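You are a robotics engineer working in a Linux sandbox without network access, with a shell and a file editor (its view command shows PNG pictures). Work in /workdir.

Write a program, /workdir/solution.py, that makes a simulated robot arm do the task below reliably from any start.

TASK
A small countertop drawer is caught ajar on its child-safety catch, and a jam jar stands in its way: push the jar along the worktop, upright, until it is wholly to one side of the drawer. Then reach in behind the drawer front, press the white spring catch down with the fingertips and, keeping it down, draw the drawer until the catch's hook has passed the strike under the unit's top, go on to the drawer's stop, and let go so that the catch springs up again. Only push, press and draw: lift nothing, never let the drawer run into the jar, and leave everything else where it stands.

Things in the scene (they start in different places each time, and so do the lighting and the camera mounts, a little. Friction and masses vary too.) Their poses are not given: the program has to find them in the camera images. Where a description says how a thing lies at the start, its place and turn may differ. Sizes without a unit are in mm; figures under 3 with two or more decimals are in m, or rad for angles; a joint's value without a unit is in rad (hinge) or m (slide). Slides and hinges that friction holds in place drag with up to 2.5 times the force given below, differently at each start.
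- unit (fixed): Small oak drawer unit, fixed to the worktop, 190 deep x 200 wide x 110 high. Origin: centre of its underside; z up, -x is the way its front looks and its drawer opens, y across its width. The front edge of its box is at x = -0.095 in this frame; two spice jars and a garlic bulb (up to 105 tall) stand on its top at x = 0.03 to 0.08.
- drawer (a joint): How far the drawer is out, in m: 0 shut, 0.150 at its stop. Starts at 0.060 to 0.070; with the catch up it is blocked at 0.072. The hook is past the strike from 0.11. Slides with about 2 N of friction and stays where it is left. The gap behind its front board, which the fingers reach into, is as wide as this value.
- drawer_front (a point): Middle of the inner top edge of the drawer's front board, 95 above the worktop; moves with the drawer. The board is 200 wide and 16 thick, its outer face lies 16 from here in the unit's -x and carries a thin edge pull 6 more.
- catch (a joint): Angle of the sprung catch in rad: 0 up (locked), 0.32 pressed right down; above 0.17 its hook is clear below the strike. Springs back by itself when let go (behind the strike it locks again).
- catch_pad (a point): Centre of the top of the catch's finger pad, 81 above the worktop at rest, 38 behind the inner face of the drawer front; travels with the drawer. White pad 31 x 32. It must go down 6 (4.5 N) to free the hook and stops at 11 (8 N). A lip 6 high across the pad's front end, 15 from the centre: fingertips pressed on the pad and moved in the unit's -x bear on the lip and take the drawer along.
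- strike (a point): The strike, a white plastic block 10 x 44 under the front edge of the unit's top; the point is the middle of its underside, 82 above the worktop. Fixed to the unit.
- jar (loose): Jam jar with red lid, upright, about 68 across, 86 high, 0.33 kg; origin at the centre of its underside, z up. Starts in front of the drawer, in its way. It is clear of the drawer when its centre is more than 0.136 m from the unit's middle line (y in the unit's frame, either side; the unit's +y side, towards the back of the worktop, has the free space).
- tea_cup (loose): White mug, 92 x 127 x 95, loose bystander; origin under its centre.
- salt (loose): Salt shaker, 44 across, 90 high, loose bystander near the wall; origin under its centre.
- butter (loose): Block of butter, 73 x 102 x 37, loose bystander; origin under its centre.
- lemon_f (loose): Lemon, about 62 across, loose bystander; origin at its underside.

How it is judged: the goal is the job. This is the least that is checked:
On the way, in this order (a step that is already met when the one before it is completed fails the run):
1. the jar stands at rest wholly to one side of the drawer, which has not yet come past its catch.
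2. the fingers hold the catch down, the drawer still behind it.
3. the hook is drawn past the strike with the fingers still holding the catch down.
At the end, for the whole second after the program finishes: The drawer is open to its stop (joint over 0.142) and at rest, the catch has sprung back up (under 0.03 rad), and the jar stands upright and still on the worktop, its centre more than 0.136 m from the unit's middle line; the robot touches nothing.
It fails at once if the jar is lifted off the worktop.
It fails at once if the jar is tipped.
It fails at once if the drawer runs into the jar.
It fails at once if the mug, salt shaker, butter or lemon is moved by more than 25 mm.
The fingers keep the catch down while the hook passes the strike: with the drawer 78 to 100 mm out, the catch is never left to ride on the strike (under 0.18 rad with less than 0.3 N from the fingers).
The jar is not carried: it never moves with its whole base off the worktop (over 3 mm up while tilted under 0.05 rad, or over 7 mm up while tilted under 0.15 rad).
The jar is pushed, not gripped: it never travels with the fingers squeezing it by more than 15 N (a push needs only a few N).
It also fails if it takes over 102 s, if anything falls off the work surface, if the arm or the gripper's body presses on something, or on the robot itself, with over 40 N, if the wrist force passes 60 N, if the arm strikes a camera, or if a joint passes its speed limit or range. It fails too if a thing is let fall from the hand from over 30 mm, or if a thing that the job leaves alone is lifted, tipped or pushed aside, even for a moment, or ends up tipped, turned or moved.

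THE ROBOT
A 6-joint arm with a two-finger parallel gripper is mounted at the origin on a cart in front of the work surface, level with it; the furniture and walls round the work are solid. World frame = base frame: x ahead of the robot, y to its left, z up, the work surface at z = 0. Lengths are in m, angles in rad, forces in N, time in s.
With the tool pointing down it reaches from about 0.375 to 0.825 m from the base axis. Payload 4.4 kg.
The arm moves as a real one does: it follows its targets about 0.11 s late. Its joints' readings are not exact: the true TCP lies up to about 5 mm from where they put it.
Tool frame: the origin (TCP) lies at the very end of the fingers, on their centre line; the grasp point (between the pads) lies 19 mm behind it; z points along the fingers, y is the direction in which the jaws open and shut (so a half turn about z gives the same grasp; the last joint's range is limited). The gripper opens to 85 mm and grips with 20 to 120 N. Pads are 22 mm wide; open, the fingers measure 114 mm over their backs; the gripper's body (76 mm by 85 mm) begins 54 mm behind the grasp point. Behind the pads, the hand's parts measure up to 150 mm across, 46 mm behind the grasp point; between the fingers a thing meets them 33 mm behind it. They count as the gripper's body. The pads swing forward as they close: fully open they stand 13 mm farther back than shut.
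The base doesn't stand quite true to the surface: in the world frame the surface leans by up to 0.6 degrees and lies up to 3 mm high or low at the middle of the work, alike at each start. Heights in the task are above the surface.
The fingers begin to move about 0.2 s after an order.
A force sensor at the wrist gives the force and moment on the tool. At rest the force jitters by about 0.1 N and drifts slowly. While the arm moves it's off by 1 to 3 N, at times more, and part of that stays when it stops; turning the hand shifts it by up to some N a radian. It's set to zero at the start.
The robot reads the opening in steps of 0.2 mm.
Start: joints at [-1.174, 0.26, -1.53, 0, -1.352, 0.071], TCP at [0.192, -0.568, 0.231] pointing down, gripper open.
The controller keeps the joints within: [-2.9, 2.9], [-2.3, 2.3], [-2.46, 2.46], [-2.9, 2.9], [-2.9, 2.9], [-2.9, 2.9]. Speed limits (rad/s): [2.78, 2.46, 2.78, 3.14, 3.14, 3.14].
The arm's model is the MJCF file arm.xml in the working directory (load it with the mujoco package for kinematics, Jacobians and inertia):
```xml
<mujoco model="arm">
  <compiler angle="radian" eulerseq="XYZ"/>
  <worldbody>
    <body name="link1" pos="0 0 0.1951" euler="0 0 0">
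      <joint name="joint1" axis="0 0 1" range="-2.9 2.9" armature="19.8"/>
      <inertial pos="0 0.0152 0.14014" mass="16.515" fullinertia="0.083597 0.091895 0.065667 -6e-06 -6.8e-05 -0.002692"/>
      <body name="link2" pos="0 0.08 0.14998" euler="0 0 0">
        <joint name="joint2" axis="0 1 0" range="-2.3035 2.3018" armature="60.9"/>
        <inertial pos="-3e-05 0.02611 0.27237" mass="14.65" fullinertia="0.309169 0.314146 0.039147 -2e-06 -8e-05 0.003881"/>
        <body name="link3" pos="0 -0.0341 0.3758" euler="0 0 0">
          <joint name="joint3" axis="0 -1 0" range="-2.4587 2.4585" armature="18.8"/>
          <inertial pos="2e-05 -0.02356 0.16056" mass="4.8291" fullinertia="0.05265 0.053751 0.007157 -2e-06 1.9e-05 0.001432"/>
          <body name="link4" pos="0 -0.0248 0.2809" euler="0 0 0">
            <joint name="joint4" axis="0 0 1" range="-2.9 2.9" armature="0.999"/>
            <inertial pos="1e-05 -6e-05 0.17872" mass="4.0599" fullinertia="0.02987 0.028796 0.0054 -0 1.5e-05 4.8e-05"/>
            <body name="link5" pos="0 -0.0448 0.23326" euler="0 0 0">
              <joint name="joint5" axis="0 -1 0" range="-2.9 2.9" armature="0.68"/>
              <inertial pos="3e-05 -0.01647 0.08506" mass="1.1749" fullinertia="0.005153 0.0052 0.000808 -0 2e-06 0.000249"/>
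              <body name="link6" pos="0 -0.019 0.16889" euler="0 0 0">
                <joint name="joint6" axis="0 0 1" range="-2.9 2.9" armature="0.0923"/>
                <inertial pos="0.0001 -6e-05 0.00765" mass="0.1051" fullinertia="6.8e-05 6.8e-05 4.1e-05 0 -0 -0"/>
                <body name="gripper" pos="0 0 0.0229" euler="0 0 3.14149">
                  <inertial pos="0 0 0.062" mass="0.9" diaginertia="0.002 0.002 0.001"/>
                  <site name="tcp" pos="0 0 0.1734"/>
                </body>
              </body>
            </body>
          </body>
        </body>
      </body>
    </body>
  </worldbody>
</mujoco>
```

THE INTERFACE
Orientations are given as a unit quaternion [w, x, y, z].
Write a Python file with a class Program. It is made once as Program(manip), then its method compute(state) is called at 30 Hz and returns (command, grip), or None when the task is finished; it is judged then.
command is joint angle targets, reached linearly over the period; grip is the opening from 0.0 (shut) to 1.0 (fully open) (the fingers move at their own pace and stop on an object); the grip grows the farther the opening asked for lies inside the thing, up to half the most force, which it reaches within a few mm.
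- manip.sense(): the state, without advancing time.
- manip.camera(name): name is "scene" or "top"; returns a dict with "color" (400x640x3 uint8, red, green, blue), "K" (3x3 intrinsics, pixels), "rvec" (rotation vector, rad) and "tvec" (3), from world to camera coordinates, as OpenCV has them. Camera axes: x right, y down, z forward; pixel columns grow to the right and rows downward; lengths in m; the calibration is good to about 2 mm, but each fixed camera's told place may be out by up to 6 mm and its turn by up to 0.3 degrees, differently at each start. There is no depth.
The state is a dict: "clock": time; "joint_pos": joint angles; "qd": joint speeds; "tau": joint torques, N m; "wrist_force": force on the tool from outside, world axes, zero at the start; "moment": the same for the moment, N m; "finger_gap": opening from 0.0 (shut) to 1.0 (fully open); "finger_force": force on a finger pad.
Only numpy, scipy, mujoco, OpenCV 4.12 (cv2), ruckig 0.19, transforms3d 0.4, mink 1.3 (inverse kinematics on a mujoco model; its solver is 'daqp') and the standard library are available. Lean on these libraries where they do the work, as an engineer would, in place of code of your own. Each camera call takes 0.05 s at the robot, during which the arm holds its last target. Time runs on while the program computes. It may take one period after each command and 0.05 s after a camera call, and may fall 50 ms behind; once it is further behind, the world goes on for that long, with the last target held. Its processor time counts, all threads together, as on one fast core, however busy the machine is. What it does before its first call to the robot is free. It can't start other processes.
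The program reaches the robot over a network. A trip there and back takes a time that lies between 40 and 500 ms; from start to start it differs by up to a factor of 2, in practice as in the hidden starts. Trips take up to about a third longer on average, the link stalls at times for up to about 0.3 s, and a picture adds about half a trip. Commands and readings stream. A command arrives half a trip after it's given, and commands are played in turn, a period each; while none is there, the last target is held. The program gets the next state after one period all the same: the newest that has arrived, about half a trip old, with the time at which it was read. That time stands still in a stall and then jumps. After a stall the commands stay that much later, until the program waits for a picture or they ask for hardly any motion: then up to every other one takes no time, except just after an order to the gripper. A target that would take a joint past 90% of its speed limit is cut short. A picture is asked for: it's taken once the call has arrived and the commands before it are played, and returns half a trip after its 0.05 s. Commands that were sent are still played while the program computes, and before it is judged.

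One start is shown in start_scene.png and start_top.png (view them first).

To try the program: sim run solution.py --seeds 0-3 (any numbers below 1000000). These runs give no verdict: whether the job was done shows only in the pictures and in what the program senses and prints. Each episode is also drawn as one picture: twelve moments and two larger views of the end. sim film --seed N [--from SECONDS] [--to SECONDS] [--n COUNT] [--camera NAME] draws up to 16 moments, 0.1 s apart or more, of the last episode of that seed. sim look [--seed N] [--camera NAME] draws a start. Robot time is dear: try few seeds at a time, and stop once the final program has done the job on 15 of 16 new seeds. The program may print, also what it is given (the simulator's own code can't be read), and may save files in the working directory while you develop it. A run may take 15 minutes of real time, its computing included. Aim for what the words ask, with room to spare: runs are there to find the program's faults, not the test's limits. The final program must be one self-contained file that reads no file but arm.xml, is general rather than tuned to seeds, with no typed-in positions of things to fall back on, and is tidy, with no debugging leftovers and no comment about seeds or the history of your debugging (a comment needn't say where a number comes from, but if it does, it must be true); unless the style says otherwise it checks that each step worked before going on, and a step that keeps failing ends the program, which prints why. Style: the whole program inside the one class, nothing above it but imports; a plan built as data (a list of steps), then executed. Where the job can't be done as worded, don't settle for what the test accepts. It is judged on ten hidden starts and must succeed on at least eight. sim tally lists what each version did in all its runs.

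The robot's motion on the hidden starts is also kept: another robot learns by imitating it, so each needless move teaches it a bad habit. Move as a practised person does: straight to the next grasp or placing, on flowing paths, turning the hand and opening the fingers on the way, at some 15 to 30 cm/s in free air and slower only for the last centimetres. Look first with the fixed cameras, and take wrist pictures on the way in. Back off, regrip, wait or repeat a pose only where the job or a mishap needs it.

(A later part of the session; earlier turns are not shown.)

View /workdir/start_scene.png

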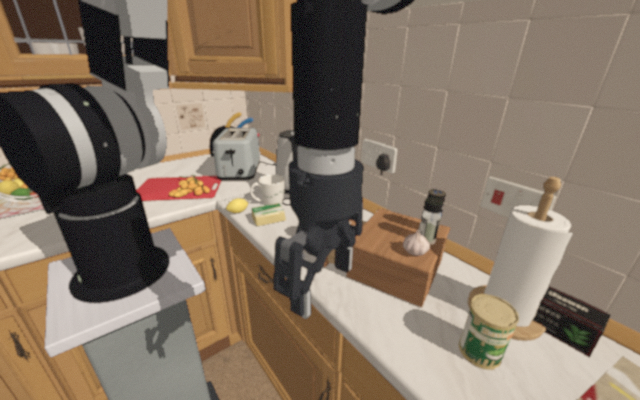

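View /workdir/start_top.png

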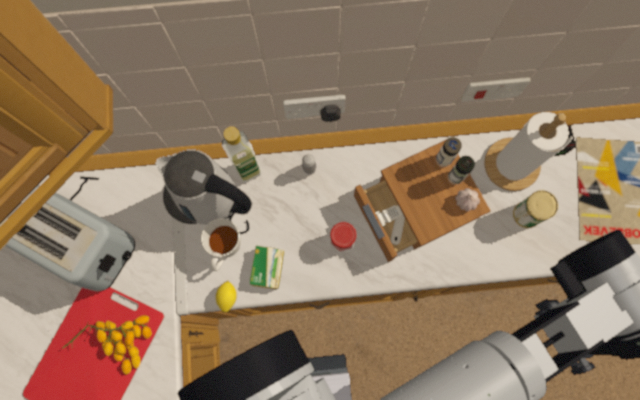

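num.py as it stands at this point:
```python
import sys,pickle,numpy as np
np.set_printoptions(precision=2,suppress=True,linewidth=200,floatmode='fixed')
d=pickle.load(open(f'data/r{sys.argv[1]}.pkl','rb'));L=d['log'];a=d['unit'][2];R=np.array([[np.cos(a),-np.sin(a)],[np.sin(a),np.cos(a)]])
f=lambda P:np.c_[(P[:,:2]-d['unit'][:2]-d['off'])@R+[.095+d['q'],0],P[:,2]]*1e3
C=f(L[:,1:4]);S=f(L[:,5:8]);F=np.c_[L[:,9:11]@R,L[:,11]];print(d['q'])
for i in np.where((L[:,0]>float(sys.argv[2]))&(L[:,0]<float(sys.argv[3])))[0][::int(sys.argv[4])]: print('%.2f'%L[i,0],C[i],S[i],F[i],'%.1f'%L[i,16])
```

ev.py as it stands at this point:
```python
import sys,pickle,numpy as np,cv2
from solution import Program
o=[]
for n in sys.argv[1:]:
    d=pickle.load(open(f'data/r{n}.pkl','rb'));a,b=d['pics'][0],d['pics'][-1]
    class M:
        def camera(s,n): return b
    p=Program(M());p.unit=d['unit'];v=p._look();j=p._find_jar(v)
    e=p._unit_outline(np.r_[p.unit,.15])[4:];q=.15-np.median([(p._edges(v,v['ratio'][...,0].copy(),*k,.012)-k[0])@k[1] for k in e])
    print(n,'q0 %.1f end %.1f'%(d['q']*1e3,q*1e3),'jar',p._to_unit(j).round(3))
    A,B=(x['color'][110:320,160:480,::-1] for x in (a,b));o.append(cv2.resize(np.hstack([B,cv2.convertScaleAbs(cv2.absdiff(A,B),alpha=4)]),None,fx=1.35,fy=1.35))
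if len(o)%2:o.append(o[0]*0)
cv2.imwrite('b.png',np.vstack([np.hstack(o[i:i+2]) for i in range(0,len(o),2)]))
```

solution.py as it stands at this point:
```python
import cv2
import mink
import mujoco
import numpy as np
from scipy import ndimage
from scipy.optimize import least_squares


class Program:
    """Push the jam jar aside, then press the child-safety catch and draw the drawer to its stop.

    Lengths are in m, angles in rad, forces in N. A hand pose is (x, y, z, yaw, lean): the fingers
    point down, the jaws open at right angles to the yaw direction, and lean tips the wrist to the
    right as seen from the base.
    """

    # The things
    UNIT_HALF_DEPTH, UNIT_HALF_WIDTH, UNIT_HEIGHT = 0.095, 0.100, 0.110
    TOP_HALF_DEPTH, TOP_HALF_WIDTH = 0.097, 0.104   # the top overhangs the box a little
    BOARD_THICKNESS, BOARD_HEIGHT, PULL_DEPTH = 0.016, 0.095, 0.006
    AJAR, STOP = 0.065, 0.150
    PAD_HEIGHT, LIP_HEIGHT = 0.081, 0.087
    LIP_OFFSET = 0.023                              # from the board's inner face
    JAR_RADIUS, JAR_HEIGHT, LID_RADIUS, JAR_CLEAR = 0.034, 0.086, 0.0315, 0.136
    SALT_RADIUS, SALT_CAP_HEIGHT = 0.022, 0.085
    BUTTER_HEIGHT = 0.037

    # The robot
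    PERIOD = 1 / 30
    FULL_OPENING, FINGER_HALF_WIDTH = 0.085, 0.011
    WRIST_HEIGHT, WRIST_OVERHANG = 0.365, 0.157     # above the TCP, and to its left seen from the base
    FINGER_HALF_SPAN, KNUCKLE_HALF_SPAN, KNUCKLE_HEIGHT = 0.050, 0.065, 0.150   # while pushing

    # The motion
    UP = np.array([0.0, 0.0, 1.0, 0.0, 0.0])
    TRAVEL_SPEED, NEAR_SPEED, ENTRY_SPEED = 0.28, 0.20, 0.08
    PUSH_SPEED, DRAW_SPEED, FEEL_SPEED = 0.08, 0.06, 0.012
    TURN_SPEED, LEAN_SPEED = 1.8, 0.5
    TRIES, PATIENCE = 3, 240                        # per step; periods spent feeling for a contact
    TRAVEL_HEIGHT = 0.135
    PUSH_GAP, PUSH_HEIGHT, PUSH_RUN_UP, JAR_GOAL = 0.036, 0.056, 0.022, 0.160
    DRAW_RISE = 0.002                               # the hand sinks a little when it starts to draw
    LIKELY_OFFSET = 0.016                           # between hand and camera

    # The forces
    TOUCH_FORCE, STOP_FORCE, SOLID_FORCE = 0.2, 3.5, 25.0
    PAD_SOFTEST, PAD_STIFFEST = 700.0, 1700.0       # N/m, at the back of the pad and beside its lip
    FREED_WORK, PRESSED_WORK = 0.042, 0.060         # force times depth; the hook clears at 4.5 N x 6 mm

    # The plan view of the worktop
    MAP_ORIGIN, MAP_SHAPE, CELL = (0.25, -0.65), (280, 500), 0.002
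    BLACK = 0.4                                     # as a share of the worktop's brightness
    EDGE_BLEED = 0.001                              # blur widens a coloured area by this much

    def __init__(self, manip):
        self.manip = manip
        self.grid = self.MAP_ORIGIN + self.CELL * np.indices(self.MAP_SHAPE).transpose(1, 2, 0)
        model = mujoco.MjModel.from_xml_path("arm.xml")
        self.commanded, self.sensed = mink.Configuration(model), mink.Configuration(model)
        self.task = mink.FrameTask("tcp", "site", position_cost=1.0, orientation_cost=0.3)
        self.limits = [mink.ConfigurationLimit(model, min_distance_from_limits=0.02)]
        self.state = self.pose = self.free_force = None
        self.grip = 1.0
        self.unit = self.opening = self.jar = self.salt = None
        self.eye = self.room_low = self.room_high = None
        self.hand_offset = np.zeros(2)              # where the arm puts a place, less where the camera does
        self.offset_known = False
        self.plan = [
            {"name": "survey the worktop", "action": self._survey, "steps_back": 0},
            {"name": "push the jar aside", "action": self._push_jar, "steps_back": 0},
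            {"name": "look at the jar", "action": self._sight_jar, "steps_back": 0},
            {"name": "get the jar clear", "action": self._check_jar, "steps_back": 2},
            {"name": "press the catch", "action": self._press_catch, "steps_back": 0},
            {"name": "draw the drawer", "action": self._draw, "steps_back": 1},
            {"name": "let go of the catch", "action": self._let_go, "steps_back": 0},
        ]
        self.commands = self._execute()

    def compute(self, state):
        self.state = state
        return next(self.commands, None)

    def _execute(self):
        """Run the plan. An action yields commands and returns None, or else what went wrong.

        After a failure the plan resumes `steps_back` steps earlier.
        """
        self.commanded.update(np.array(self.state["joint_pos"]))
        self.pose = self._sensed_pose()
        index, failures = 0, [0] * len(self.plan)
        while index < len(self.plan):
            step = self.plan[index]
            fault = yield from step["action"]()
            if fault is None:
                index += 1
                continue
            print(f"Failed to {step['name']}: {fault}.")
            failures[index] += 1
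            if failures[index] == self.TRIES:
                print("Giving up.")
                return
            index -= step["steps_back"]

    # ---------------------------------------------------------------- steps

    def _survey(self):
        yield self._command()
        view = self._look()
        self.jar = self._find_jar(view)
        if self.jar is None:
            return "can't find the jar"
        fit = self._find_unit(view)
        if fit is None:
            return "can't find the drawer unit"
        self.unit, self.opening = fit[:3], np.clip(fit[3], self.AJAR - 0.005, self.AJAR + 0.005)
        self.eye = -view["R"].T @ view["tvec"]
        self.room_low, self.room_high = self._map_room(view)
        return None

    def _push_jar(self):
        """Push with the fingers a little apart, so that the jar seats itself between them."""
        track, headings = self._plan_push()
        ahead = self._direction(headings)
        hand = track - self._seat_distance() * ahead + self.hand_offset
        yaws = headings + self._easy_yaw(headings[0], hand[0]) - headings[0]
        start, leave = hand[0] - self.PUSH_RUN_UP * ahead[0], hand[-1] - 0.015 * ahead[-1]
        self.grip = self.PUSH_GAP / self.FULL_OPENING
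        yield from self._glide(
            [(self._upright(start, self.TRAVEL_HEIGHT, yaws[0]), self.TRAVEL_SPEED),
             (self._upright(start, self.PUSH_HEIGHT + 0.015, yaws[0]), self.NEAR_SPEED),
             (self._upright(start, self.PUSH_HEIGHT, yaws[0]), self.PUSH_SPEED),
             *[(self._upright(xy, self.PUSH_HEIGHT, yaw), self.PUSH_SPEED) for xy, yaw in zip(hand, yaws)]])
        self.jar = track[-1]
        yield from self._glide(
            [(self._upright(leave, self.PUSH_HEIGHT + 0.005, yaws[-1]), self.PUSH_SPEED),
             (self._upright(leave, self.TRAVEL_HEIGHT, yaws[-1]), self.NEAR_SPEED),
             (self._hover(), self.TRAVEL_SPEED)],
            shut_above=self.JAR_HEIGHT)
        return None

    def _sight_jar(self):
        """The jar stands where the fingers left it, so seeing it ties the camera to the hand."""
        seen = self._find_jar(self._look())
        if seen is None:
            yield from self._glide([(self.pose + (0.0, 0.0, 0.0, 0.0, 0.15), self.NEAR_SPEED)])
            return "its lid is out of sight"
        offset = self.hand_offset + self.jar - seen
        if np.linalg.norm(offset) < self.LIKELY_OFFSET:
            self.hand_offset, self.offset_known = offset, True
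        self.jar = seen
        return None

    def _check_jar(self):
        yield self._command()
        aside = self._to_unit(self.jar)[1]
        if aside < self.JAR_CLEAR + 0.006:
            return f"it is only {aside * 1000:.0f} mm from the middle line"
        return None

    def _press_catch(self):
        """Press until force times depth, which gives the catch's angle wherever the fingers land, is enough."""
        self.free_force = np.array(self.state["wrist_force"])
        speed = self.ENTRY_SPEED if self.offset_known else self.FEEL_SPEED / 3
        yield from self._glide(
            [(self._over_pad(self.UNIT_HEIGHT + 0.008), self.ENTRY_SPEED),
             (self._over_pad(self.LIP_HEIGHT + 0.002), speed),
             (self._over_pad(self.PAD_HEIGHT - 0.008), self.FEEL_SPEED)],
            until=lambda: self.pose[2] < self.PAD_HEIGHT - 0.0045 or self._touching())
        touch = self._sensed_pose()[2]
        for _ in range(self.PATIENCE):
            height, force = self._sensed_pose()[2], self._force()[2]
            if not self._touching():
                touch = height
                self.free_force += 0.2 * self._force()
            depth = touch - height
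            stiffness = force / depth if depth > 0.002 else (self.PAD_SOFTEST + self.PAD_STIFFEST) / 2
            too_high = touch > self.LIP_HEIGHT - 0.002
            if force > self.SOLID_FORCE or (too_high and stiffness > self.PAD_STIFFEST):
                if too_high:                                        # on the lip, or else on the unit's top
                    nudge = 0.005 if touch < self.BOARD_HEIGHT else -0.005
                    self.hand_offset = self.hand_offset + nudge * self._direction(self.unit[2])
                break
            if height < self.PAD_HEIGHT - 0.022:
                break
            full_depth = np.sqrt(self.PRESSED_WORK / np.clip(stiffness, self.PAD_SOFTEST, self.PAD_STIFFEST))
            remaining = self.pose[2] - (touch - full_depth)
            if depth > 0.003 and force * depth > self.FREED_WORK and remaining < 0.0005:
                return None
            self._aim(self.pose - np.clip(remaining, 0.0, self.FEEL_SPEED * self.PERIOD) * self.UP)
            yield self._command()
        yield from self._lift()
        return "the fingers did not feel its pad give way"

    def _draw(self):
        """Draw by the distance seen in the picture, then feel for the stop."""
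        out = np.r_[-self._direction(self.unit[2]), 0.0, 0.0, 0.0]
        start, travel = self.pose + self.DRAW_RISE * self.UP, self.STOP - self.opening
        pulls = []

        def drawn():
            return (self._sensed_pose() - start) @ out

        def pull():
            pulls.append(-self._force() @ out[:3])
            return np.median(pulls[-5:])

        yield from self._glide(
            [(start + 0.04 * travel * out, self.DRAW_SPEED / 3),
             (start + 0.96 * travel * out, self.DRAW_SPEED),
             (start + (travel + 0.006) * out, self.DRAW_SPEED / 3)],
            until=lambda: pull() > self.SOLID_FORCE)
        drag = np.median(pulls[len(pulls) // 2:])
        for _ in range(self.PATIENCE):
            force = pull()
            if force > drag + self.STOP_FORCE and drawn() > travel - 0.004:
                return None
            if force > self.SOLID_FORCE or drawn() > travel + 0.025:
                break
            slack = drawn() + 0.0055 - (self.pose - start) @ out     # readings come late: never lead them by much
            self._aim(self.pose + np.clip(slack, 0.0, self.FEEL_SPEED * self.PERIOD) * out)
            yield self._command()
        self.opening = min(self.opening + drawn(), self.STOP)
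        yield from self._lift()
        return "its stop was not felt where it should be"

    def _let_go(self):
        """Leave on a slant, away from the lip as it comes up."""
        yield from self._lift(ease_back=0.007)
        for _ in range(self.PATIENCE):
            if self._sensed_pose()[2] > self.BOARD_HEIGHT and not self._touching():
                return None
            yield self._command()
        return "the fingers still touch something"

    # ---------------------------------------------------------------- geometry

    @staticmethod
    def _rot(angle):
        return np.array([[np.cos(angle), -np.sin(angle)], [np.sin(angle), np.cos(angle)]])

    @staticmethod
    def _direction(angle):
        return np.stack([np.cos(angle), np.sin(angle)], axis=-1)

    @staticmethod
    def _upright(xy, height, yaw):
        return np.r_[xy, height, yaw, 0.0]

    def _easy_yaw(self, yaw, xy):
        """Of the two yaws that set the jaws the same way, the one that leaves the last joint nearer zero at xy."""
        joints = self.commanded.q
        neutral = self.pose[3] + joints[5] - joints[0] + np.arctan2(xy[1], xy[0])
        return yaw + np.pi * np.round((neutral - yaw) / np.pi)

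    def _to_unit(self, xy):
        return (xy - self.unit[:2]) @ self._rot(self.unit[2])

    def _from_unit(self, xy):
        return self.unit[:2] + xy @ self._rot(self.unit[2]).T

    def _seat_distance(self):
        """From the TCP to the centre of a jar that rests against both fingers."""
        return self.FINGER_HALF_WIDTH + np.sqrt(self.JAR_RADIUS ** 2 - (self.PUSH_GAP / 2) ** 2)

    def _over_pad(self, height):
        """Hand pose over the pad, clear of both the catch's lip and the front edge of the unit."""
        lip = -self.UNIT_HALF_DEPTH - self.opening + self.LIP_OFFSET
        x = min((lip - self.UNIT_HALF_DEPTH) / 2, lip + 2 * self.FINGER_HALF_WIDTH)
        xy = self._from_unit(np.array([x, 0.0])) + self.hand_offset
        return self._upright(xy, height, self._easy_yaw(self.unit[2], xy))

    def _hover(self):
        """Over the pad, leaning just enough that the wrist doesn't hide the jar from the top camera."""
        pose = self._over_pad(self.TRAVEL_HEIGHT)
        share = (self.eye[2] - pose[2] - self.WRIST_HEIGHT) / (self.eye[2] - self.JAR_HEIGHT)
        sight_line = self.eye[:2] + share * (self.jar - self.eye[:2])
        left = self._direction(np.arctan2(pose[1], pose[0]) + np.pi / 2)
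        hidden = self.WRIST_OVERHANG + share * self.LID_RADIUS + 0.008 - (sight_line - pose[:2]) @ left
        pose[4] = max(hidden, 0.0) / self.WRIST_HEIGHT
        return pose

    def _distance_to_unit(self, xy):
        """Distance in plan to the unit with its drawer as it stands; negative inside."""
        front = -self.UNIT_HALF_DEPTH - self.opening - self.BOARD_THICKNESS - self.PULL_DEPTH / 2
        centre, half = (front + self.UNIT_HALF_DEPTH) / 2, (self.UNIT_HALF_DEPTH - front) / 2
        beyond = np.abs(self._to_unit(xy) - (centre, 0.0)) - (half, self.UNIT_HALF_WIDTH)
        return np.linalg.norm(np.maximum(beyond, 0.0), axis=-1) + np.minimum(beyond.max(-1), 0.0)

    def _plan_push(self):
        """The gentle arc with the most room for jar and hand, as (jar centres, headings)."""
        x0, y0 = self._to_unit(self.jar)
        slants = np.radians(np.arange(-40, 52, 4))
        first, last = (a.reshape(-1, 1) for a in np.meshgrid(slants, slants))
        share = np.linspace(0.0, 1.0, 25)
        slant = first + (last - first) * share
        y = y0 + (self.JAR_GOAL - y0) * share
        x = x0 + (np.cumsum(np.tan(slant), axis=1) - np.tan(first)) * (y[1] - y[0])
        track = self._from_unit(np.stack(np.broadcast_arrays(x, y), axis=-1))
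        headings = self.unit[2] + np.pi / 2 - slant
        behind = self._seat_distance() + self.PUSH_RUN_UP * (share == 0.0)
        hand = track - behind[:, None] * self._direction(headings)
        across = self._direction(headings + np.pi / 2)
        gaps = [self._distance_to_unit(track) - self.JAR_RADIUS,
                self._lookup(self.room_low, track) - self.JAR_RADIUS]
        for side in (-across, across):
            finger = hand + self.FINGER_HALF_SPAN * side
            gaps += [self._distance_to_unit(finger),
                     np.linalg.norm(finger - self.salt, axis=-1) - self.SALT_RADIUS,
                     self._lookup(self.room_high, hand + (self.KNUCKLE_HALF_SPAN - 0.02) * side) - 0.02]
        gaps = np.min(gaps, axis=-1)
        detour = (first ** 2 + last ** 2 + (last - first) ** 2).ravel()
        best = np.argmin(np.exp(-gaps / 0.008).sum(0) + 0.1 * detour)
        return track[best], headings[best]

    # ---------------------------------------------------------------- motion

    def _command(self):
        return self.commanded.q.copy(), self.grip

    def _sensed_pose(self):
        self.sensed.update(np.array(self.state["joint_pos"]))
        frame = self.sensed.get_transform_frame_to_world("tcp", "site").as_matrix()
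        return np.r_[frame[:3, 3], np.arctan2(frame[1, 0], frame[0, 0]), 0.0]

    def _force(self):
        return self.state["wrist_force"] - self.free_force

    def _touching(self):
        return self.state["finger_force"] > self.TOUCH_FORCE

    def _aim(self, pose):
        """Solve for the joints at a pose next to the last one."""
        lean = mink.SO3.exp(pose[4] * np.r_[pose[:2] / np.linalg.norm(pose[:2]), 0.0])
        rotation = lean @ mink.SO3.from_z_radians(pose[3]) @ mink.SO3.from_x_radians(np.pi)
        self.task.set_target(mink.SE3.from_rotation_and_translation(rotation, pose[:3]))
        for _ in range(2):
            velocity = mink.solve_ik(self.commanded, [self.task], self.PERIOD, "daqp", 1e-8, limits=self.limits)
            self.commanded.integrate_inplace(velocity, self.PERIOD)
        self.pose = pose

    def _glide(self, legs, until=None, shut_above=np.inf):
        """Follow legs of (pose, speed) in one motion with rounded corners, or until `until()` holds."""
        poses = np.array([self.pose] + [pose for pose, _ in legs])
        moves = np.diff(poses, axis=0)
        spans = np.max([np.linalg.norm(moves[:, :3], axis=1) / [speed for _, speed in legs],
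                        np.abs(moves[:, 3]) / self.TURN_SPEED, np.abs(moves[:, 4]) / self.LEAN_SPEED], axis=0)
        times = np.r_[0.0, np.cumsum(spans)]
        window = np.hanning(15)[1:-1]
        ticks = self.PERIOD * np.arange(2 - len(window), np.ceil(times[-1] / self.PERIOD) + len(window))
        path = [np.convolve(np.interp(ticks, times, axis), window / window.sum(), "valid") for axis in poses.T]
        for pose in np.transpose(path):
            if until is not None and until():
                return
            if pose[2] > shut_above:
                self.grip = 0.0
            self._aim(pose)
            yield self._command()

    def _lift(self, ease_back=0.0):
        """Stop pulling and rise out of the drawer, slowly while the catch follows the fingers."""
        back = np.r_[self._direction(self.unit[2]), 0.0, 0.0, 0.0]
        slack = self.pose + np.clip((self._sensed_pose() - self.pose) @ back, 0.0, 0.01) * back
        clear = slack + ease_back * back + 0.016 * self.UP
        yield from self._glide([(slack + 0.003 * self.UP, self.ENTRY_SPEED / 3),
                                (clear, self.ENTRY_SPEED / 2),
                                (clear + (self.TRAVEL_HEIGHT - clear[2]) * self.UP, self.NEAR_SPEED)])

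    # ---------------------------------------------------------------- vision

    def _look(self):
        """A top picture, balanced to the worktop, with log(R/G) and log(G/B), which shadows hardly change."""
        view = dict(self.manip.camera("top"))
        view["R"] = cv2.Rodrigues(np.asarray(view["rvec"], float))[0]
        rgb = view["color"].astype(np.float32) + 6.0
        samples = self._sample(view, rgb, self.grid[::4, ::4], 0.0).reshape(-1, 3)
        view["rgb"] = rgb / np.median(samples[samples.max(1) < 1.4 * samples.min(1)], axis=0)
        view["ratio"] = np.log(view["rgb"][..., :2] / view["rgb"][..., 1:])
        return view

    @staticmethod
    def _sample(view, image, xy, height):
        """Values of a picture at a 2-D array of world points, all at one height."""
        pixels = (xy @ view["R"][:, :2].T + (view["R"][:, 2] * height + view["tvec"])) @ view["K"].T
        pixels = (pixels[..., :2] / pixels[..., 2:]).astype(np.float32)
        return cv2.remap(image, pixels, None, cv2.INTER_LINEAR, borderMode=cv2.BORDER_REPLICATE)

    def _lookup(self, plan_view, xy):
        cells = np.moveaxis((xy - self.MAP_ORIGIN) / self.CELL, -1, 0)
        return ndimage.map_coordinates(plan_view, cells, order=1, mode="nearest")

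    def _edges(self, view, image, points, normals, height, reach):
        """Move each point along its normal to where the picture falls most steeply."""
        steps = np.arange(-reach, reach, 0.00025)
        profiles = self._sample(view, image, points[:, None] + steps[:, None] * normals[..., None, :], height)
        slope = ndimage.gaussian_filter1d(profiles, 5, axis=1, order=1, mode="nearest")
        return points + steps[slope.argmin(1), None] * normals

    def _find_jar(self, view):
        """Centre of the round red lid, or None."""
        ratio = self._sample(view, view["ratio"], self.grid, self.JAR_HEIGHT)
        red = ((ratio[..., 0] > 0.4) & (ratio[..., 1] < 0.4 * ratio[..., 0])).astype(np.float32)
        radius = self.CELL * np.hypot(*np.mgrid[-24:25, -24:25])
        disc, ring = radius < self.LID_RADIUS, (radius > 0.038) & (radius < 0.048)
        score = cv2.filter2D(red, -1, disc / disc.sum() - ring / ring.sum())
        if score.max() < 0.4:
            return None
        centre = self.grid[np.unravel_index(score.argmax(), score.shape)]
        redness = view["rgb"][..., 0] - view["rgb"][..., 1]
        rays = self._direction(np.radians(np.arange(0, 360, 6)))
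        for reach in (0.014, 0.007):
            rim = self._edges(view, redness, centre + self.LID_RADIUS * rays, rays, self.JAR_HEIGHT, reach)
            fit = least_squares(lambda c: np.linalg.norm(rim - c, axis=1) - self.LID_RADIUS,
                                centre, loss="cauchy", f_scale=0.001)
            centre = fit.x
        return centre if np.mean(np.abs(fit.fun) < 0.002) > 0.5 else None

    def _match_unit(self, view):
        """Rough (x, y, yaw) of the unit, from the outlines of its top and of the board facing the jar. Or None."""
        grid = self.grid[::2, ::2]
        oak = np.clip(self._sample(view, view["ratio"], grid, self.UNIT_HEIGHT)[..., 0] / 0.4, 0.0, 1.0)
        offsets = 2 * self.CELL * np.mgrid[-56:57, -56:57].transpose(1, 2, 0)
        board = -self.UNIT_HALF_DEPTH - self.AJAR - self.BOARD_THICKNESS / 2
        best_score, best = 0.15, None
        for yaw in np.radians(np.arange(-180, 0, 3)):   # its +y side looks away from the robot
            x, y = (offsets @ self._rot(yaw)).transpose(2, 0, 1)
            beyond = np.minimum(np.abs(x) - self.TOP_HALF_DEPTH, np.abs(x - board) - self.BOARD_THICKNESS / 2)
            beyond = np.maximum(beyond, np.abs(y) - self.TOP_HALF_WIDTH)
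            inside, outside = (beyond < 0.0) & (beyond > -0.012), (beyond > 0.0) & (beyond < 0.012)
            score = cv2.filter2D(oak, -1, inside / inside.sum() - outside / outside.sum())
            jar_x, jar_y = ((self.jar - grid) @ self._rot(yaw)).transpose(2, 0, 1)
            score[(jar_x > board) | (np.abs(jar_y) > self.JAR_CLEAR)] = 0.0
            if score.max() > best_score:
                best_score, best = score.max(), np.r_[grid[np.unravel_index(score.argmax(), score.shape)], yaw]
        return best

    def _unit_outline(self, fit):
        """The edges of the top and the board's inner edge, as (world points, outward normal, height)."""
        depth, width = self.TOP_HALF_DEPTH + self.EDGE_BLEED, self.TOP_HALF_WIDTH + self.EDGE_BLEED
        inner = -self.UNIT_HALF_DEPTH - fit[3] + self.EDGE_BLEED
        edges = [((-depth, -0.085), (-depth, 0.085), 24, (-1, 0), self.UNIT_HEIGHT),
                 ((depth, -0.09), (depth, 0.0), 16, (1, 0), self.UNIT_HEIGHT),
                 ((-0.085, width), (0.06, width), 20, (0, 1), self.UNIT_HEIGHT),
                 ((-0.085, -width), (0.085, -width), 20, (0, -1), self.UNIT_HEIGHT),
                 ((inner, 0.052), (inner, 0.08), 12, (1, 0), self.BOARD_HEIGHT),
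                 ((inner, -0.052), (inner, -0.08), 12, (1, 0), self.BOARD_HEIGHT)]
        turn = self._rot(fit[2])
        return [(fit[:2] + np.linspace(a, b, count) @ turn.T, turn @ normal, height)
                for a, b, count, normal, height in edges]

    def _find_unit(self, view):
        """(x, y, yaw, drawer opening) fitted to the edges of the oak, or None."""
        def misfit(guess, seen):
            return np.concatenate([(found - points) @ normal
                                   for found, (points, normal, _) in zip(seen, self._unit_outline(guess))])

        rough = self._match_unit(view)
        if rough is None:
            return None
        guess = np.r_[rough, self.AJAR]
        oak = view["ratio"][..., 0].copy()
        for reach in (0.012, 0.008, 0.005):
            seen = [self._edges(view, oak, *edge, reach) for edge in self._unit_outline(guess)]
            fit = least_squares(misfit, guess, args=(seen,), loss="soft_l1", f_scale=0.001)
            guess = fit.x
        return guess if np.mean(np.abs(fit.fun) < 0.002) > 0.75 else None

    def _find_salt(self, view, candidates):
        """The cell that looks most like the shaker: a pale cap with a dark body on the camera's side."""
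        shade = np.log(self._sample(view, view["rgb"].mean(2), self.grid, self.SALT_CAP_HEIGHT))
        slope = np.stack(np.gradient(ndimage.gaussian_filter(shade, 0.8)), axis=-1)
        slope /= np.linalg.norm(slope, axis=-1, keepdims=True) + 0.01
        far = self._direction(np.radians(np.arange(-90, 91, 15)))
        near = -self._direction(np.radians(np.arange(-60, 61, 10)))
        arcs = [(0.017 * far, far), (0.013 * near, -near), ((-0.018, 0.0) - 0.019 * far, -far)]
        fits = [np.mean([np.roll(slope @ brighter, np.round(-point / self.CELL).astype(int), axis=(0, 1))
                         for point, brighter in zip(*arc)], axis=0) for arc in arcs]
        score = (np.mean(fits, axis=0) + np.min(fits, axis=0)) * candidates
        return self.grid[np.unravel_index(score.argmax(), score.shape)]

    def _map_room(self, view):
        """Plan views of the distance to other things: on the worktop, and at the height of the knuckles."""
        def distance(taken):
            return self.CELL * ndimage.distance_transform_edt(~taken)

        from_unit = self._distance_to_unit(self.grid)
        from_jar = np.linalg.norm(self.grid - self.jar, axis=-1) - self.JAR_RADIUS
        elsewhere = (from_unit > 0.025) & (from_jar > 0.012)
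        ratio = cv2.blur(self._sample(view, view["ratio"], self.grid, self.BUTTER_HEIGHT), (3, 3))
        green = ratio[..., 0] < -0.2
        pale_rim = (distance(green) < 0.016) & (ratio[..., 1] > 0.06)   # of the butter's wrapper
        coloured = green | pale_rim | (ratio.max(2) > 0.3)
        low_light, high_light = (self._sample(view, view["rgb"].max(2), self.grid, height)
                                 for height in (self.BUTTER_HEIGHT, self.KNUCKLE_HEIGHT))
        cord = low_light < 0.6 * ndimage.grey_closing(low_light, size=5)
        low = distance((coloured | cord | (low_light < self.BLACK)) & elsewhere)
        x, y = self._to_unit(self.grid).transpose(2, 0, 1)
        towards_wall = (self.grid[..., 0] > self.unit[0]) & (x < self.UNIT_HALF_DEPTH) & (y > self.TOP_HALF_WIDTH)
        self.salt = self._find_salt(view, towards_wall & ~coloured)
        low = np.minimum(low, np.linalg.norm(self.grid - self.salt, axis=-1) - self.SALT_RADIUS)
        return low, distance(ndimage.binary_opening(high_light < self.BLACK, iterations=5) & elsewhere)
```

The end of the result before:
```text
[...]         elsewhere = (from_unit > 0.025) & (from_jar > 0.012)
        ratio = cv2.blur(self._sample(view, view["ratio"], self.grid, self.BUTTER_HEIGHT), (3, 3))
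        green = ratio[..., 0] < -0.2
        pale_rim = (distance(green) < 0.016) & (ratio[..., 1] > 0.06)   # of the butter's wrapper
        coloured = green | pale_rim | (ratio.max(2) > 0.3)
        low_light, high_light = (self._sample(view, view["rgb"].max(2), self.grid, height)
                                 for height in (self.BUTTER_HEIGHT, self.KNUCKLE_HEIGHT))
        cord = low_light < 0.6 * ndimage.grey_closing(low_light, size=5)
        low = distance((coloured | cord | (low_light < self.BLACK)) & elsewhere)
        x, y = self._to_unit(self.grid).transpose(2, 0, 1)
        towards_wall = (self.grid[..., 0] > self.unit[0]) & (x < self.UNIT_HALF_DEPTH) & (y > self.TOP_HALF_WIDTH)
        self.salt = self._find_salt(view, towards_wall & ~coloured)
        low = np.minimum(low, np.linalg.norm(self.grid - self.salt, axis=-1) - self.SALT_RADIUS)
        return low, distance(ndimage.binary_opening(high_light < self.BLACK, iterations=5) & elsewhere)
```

```bash
cd /workdir; python num.py 5a7f 20.5 28 4; python - <<'E'
import pickle,numpy as np
L=pickle.load(open('data/r5a7f.pkl','rb'))['log'];f=np.linalg.norm(L[:,9:12],axis=1);print(L[f>25,0],f[f>25].round())
E
```

```text
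0.06081470751439624
20.52 [31.99 -0.00 90.86] [32.04  0.02 97.77] [-0.15 -0.31  0.01] 0.0
20.65 [31.99 -0.00 89.26] [31.98 -0.02 96.06] [-0.07 -0.19 -0.22] 0.0
20.83 [31.99 -0.00 87.66] [31.94 -0.04 93.89] [-0.00 -0.20 -0.22] 0.0
20.96 [31.99 -0.00 86.06] [31.96 -0.03 92.75] [-0.17 -0.04 -0.04] 0.0
21.05 [31.99 -0.00 84.88] [32.05  0.03 91.95] [-0.14 -0.16 -0.27] 0.0
21.17 [31.99 -0.00 83.59] [32.09  0.04 90.66] [-0.02 -0.02 -0.00] 0.0
21.30 [31.99 -0.00 81.99] [32.00 -0.01 88.92] [-0.06 -0.26 -0.02] 0.0
21.49 [31.99 -0.00 80.39] [31.96 -0.03 86.51] [-0.16  0.16  0.09] 0.0
21.62 [31.99 -0.00 78.79] [31.92 -0.06 85.20] [ 0.02 -0.36 -0.28] 0.0
21.73 [31.99 -0.00 77.19] [31.99 -0.02 84.26] [-0.04  0.04  0.19] 0.0
21.87 [31.99 -0.00 75.95] [32.12  0.06 83.03] [ 0.10 -0.01  0.05] 0.0
22.02 [31.99 -0.00 75.95] [31.95 -0.02 81.03] [-2.54  0.86  2.29] 1.3
22.11 [31.99 -0.00 75.91] [31.83 -0.08 79.96] [-3.70  1.22  4.17] 2.0
22.24 [31.99 -0.00 75.91] [31.79 -0.11 78.37] [-4.81  0.58  6.56] 3.0
22.39 [31.97  0.00 75.92] [31.84 -0.09 76.85] [-5.09 -0.10  8.86] 3.9
22.53 [31.39 -0.00 76.24] [31.81 -0.11 76.00] [-4.65  0.19 10.08] 4.4
22.68 [29.24 -0.00 77.13] [31.84 -0.10 75.94] [-4.90 -0.33 10.35] 4.4
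22.83 [24.20 -0.00 77.79] [31.84 -0.09 75.93] [-4.83 -0.25 10.21] 4.4
22.93 [16.69 -0.00 77.90] [31.85 -0.09 75.94] [-4.75 -0.27 10.19] 4.4
23.02 [ 8.69 -0.00 77.91] [31.75 -0.15 75.85] [-3.29  1.09 10.02] 4.4
23.17 [ 0.69 -0.00 77.91] [30.58 -0.87 74.31] [5.50 9.73 8.08] 4.7
23.33 [-7.31 -0.00 77.91] [26.84 -1.33 74.22] [ 6.61 13.03 10.40] 5.9
23.50 [-15.31  -0.00  77.91] [17.18 -1.75 74.27] [ 5.76 12.27  9.00] 5.5
23.63 [-23.31  -0.00  77.91] [ 8.70 -2.02 74.60] [5.45 9.70 7.68] 4.4
23.76 [-31.31  -0.00  77.91] [ 1.25 -1.97 74.79] [5.39 9.73 7.24] 4.3
23.88 [-39.31  -0.00  77.91] [-6.23 -1.93 74.77] [ 4.79 10.05  7.63] 4.3
24.03 [-47.15  -0.00  77.91] [-15.12  -1.93  74.80] [ 4.80 10.32  7.33] 4.3
24.17 [-53.29  -0.00  77.91] [-22.71  -1.86  74.86] [5.59 9.03 6.94] 4.3
24.30 [-56.83  -0.00  77.91] [-30.73  -1.84  74.84] [4.93 9.49 7.15] 4.3
24.32 [-59.52  -0.00  77.91] [-31.74  -1.85  74.84] [5.56 9.21 6.67] 4.2
24.45 [-61.88  -0.00  77.91] [-39.76  -1.83  74.94] [5.64 8.76 7.08] 4.2
24.66 [-63.05  -0.00  77.91] [-50.90  -1.83  75.25] [4.83 8.71 6.84] 4.0
24.84 [-63.19  -0.00  77.91] [-55.42  -1.84  75.58] [20.12 -0.06  1.44] 9.1
24.95 [-62.94  -0.00  78.00] [-55.70  -1.82  75.74] [31.43 -0.63 -1.43] 14.5
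25.11 [-61.28  -0.00  78.65] [-55.96  -1.72  76.24] [48.39 -2.82 -7.47] 22.7
25.22 [-58.24  -0.00  79.92] [-55.93  -1.68  76.69] [53.37 -3.75 -9.62] 24.7
25.35 [-55.18  -0.00  82.31] [-55.89  -1.67  76.86] [53.47 -4.18 -9.64] 25.1
25.49 [-52.51  -0.00  86.38] [-55.89  -1.68  76.85] [53.49 -4.14 -9.63] 25.1
25.61 [-50.12  -0.00  92.34] [-55.89  -1.67  76.86] [53.42 -4.28 -9.54] 25.1
25.77 [-48.72  -0.00 106.66] [-55.45  -1.39  77.27] [ 36.24 -12.60  -4.94] 18.9
25.90 [-48.45  -0.00 125.93] [-54.67  -1.90  78.90] [12.61  3.20  0.56] 5.5
26.03 [-48.44  -0.00 134.38] [-54.12  -2.60  81.61] [0.24 0.85 0.43] 0.5
26.17 [-48.44  -0.00 135.00] [-53.85  -3.08  85.42] [-0.17  0.57 -0.38] 0.0
26.30 [-48.44  -0.06 135.04] [-52.29  -3.09  95.18] [ 0.01  0.41 -1.31] 0.0
26.43 [-48.01  -5.17 138.01] [-50.03  -1.70 114.77] [ 0.63  0.59 -0.65] 0.0
26.53 [-46.19 -26.99 150.70] [-46.57   1.10 132.93] [-0.17 -0.81  0.74] 0.0
26.64 [-43.40 -60.34 170.12] [-45.16   2.30 140.83] [-0.02  0.05  0.59] 0.0
26.83 [-40.52 -94.83 190.18] [-46.69   1.13 138.69] [-0.24  0.42 -0.11] 0.0
26.93 [ -35.90 -129.08  208.75] [-46.98  -2.54 138.20] [-0.56  1.01 -1.40] 0.0
27.08 [ -22.09 -162.12  219.40] [-46.41 -25.16 145.54] [-0.02  0.87 -1.54] 0.0
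27.23 [   0.72 -193.99  222.30] [-43.29 -58.72 166.28] [-0.46  0.38 -1.19] 0.0
27.34 [  25.14 -225.64  223.83] [-39.84 -86.17 186.15] [-0.88 -0.86  0.20] 0.0
27.38 [  49.55 -257.29  225.35] [-38.31 -95.27 192.56] [-0.19 -0.38  0.95] 0.0
27.62 [  73.96 -288.94  226.87] [ -32.40 -149.03  213.40] [ 0.80  1.34 -1.01] 0.0
27.75 [  98.37 -320.59  228.39] [ -12.38 -181.33  223.63] [-0.46 -0.64  1.03] 0.0
27.90 [ 121.84 -351.01  229.85] [  15.09 -217.13  226.23] [-0.90  1.50 -1.46] 0.0
27.99 [ 136.82 -370.44  230.79] [  31.08 -239.00  224.82] [ 0.72  0.56 -1.07] 0.0
[23.2333 24.9083 24.9167 24.95   24.9833 25.0167 25.05   25.1083 25.1417
 25.175  25.2083 25.2167 25.25   25.2833 25.3167 25.35   25.3917 25.425
 25.4583 25.4917 25.5167 25.5417 25.575  25.6083 25.6417 25.7    25.7333
 25.7667 25.8    25.8333] [29. 27. 27. 31. 35. 39. 43. 49. 51. 53. 54. 54. 54. 54. 54. 54. 54. 54.
 54. 55. 54. 55. 54. 54. 54. 54. 49. 39. 34. 27.]
```

```bash
cd /workdir; python - <<'E'
s=open('solution.py').read()
def rep(a,b):
    global s
    assert s.count(a)==1,a
    s=s.replace(a,b)
rep("remaining < 0.0005:\n","remaining < 0.0005:\n                self.pad_stiffness = stiffness\n")
rep("self.pose = self.free_force = None","self.pose = self.free_force = self.pad_stiffness = None")
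rep("        pulls = []\n","""        # The softer the pad felt, the farther the fingers can slide on it before they bear on the lip.
        slide = np.interp(self.pad_stiffness, (self.PAD_SOFTEST, self.PAD_STIFFEST), (0.009, 0.002))
        pulls = []
""")
rep("(travel + 0.006) * out","(travel + slide) * out")
rep('''        for _ in range(self.PATIENCE):
            if self._sensed_pose()[2] > self.BOARD_HEIGHT and not self._touching():
                return None
            yield self._command()
        return "the fingers still touch something"
''','''        return "the fingers still touch something" if self._touching() else None
''')
rep('''clear[2]) * self.UP, self.NEAR_SPEED)])
''','''clear[2]) * self.UP, self.NEAR_SPEED)])
        for _ in range(self.PATIENCE):                      # until the readings have caught up
            if self._sensed_pose()[2] > self.UNIT_HEIGHT:
                return
            yield self._command()
''')
rep("    TOUCH_FORCE, STOP_FORCE, SOLID_FORCE = 0.2, 3.5, 25.0\n","""    TOUCH_FORCE, SOLID_FORCE = 0.2, 25.0            # on a finger; at the wrist
    STOP_FORCE = 3.5                                # over and above the drawer's drag
""")
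rep('''        self.room_low, self.room_high = self._map_room(view)
''','''        self._map_room(view)
''')
rep('''        low = np.minimum(low, np''','''        self.room_low = np.minimum(low, np''')
rep("        return low, distance(","        self.room_high = distance(")
rep('"""Plan views of the distance to other things: on the worktop, and at the height of the knuckles."""','"""Find the salt and map the distance to other things, on the worktop and at the knuckles\' height."""')
open('solution.py','w').write(s)
E
(sed 's/self.hand_offset, self.offset_known = offset, True/self.hand_offset, self.offset_known = offset - 0.009 * self._direction(self.unit[2]), True/' solution.py; echo SCENE=0; cat wrap.txt) > dev.py; sim run dev.py --seeds 3 | tee out.txt;  L=$(awk '/ log /{print $2}' out.txt); python ev.py $L; sim run solution.py --seeds 1000-1003
```

```text
seed 3: ran (21.21 s, 0.33 s of it while the program computed)
  peaks (forces smoothed over 0.04 s; joint_speed as a share of its limit): {'wrist_N': 14.03, 'joint_speed': 0.42}
  printed:
    log 59d8
    Failed to press the catch: the fingers did not feel its pad give way.
seed 3 drawn, picture: /workdir/pics/film_18_3.png
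1 run
59d8 q0 60.8 end 150.5 jar [-0.249  0.158]
seed 1000: ran (18.06 s, 0.22 s of it while the program computed)
  peaks (forces smoothed over 0.04 s; joint_speed as a share of its limit): {'wrist_N': 23.47, 'joint_speed': 0.45}
seed 1001: ran (16.72 s, 0.12 s of it while the program computed)
  peaks (forces smoothed over 0.04 s; joint_speed as a share of its limit): {'wrist_N': 19.91, 'joint_speed': 0.36}
seed 1002: ran (16.0 s, 0.49 s of it while the program computed)
  peaks (forces smoothed over 0.04 s; joint_speed as a share of its limit): {'wrist_N': 27.25, 'joint_speed': 0.45}
seed 1003: ran (16.24 s, 0.25 s of it while the program computed)
  peaks (forces smoothed over 0.04 s; joint_speed as a share of its limit): {'wrist_N': 15.54, 'joint_speed': 0.41}
seed 1000 drawn, picture: /workdir/pics/film_22_1000.png
seed 1001 drawn, picture: /workdir/pics/film_22_1001.png
seed 1002 drawn, picture: /workdir/pics/film_22_1002.png
seed 1003 drawn, picture: /workdir/pics/film_22_1003.png
4 run
```

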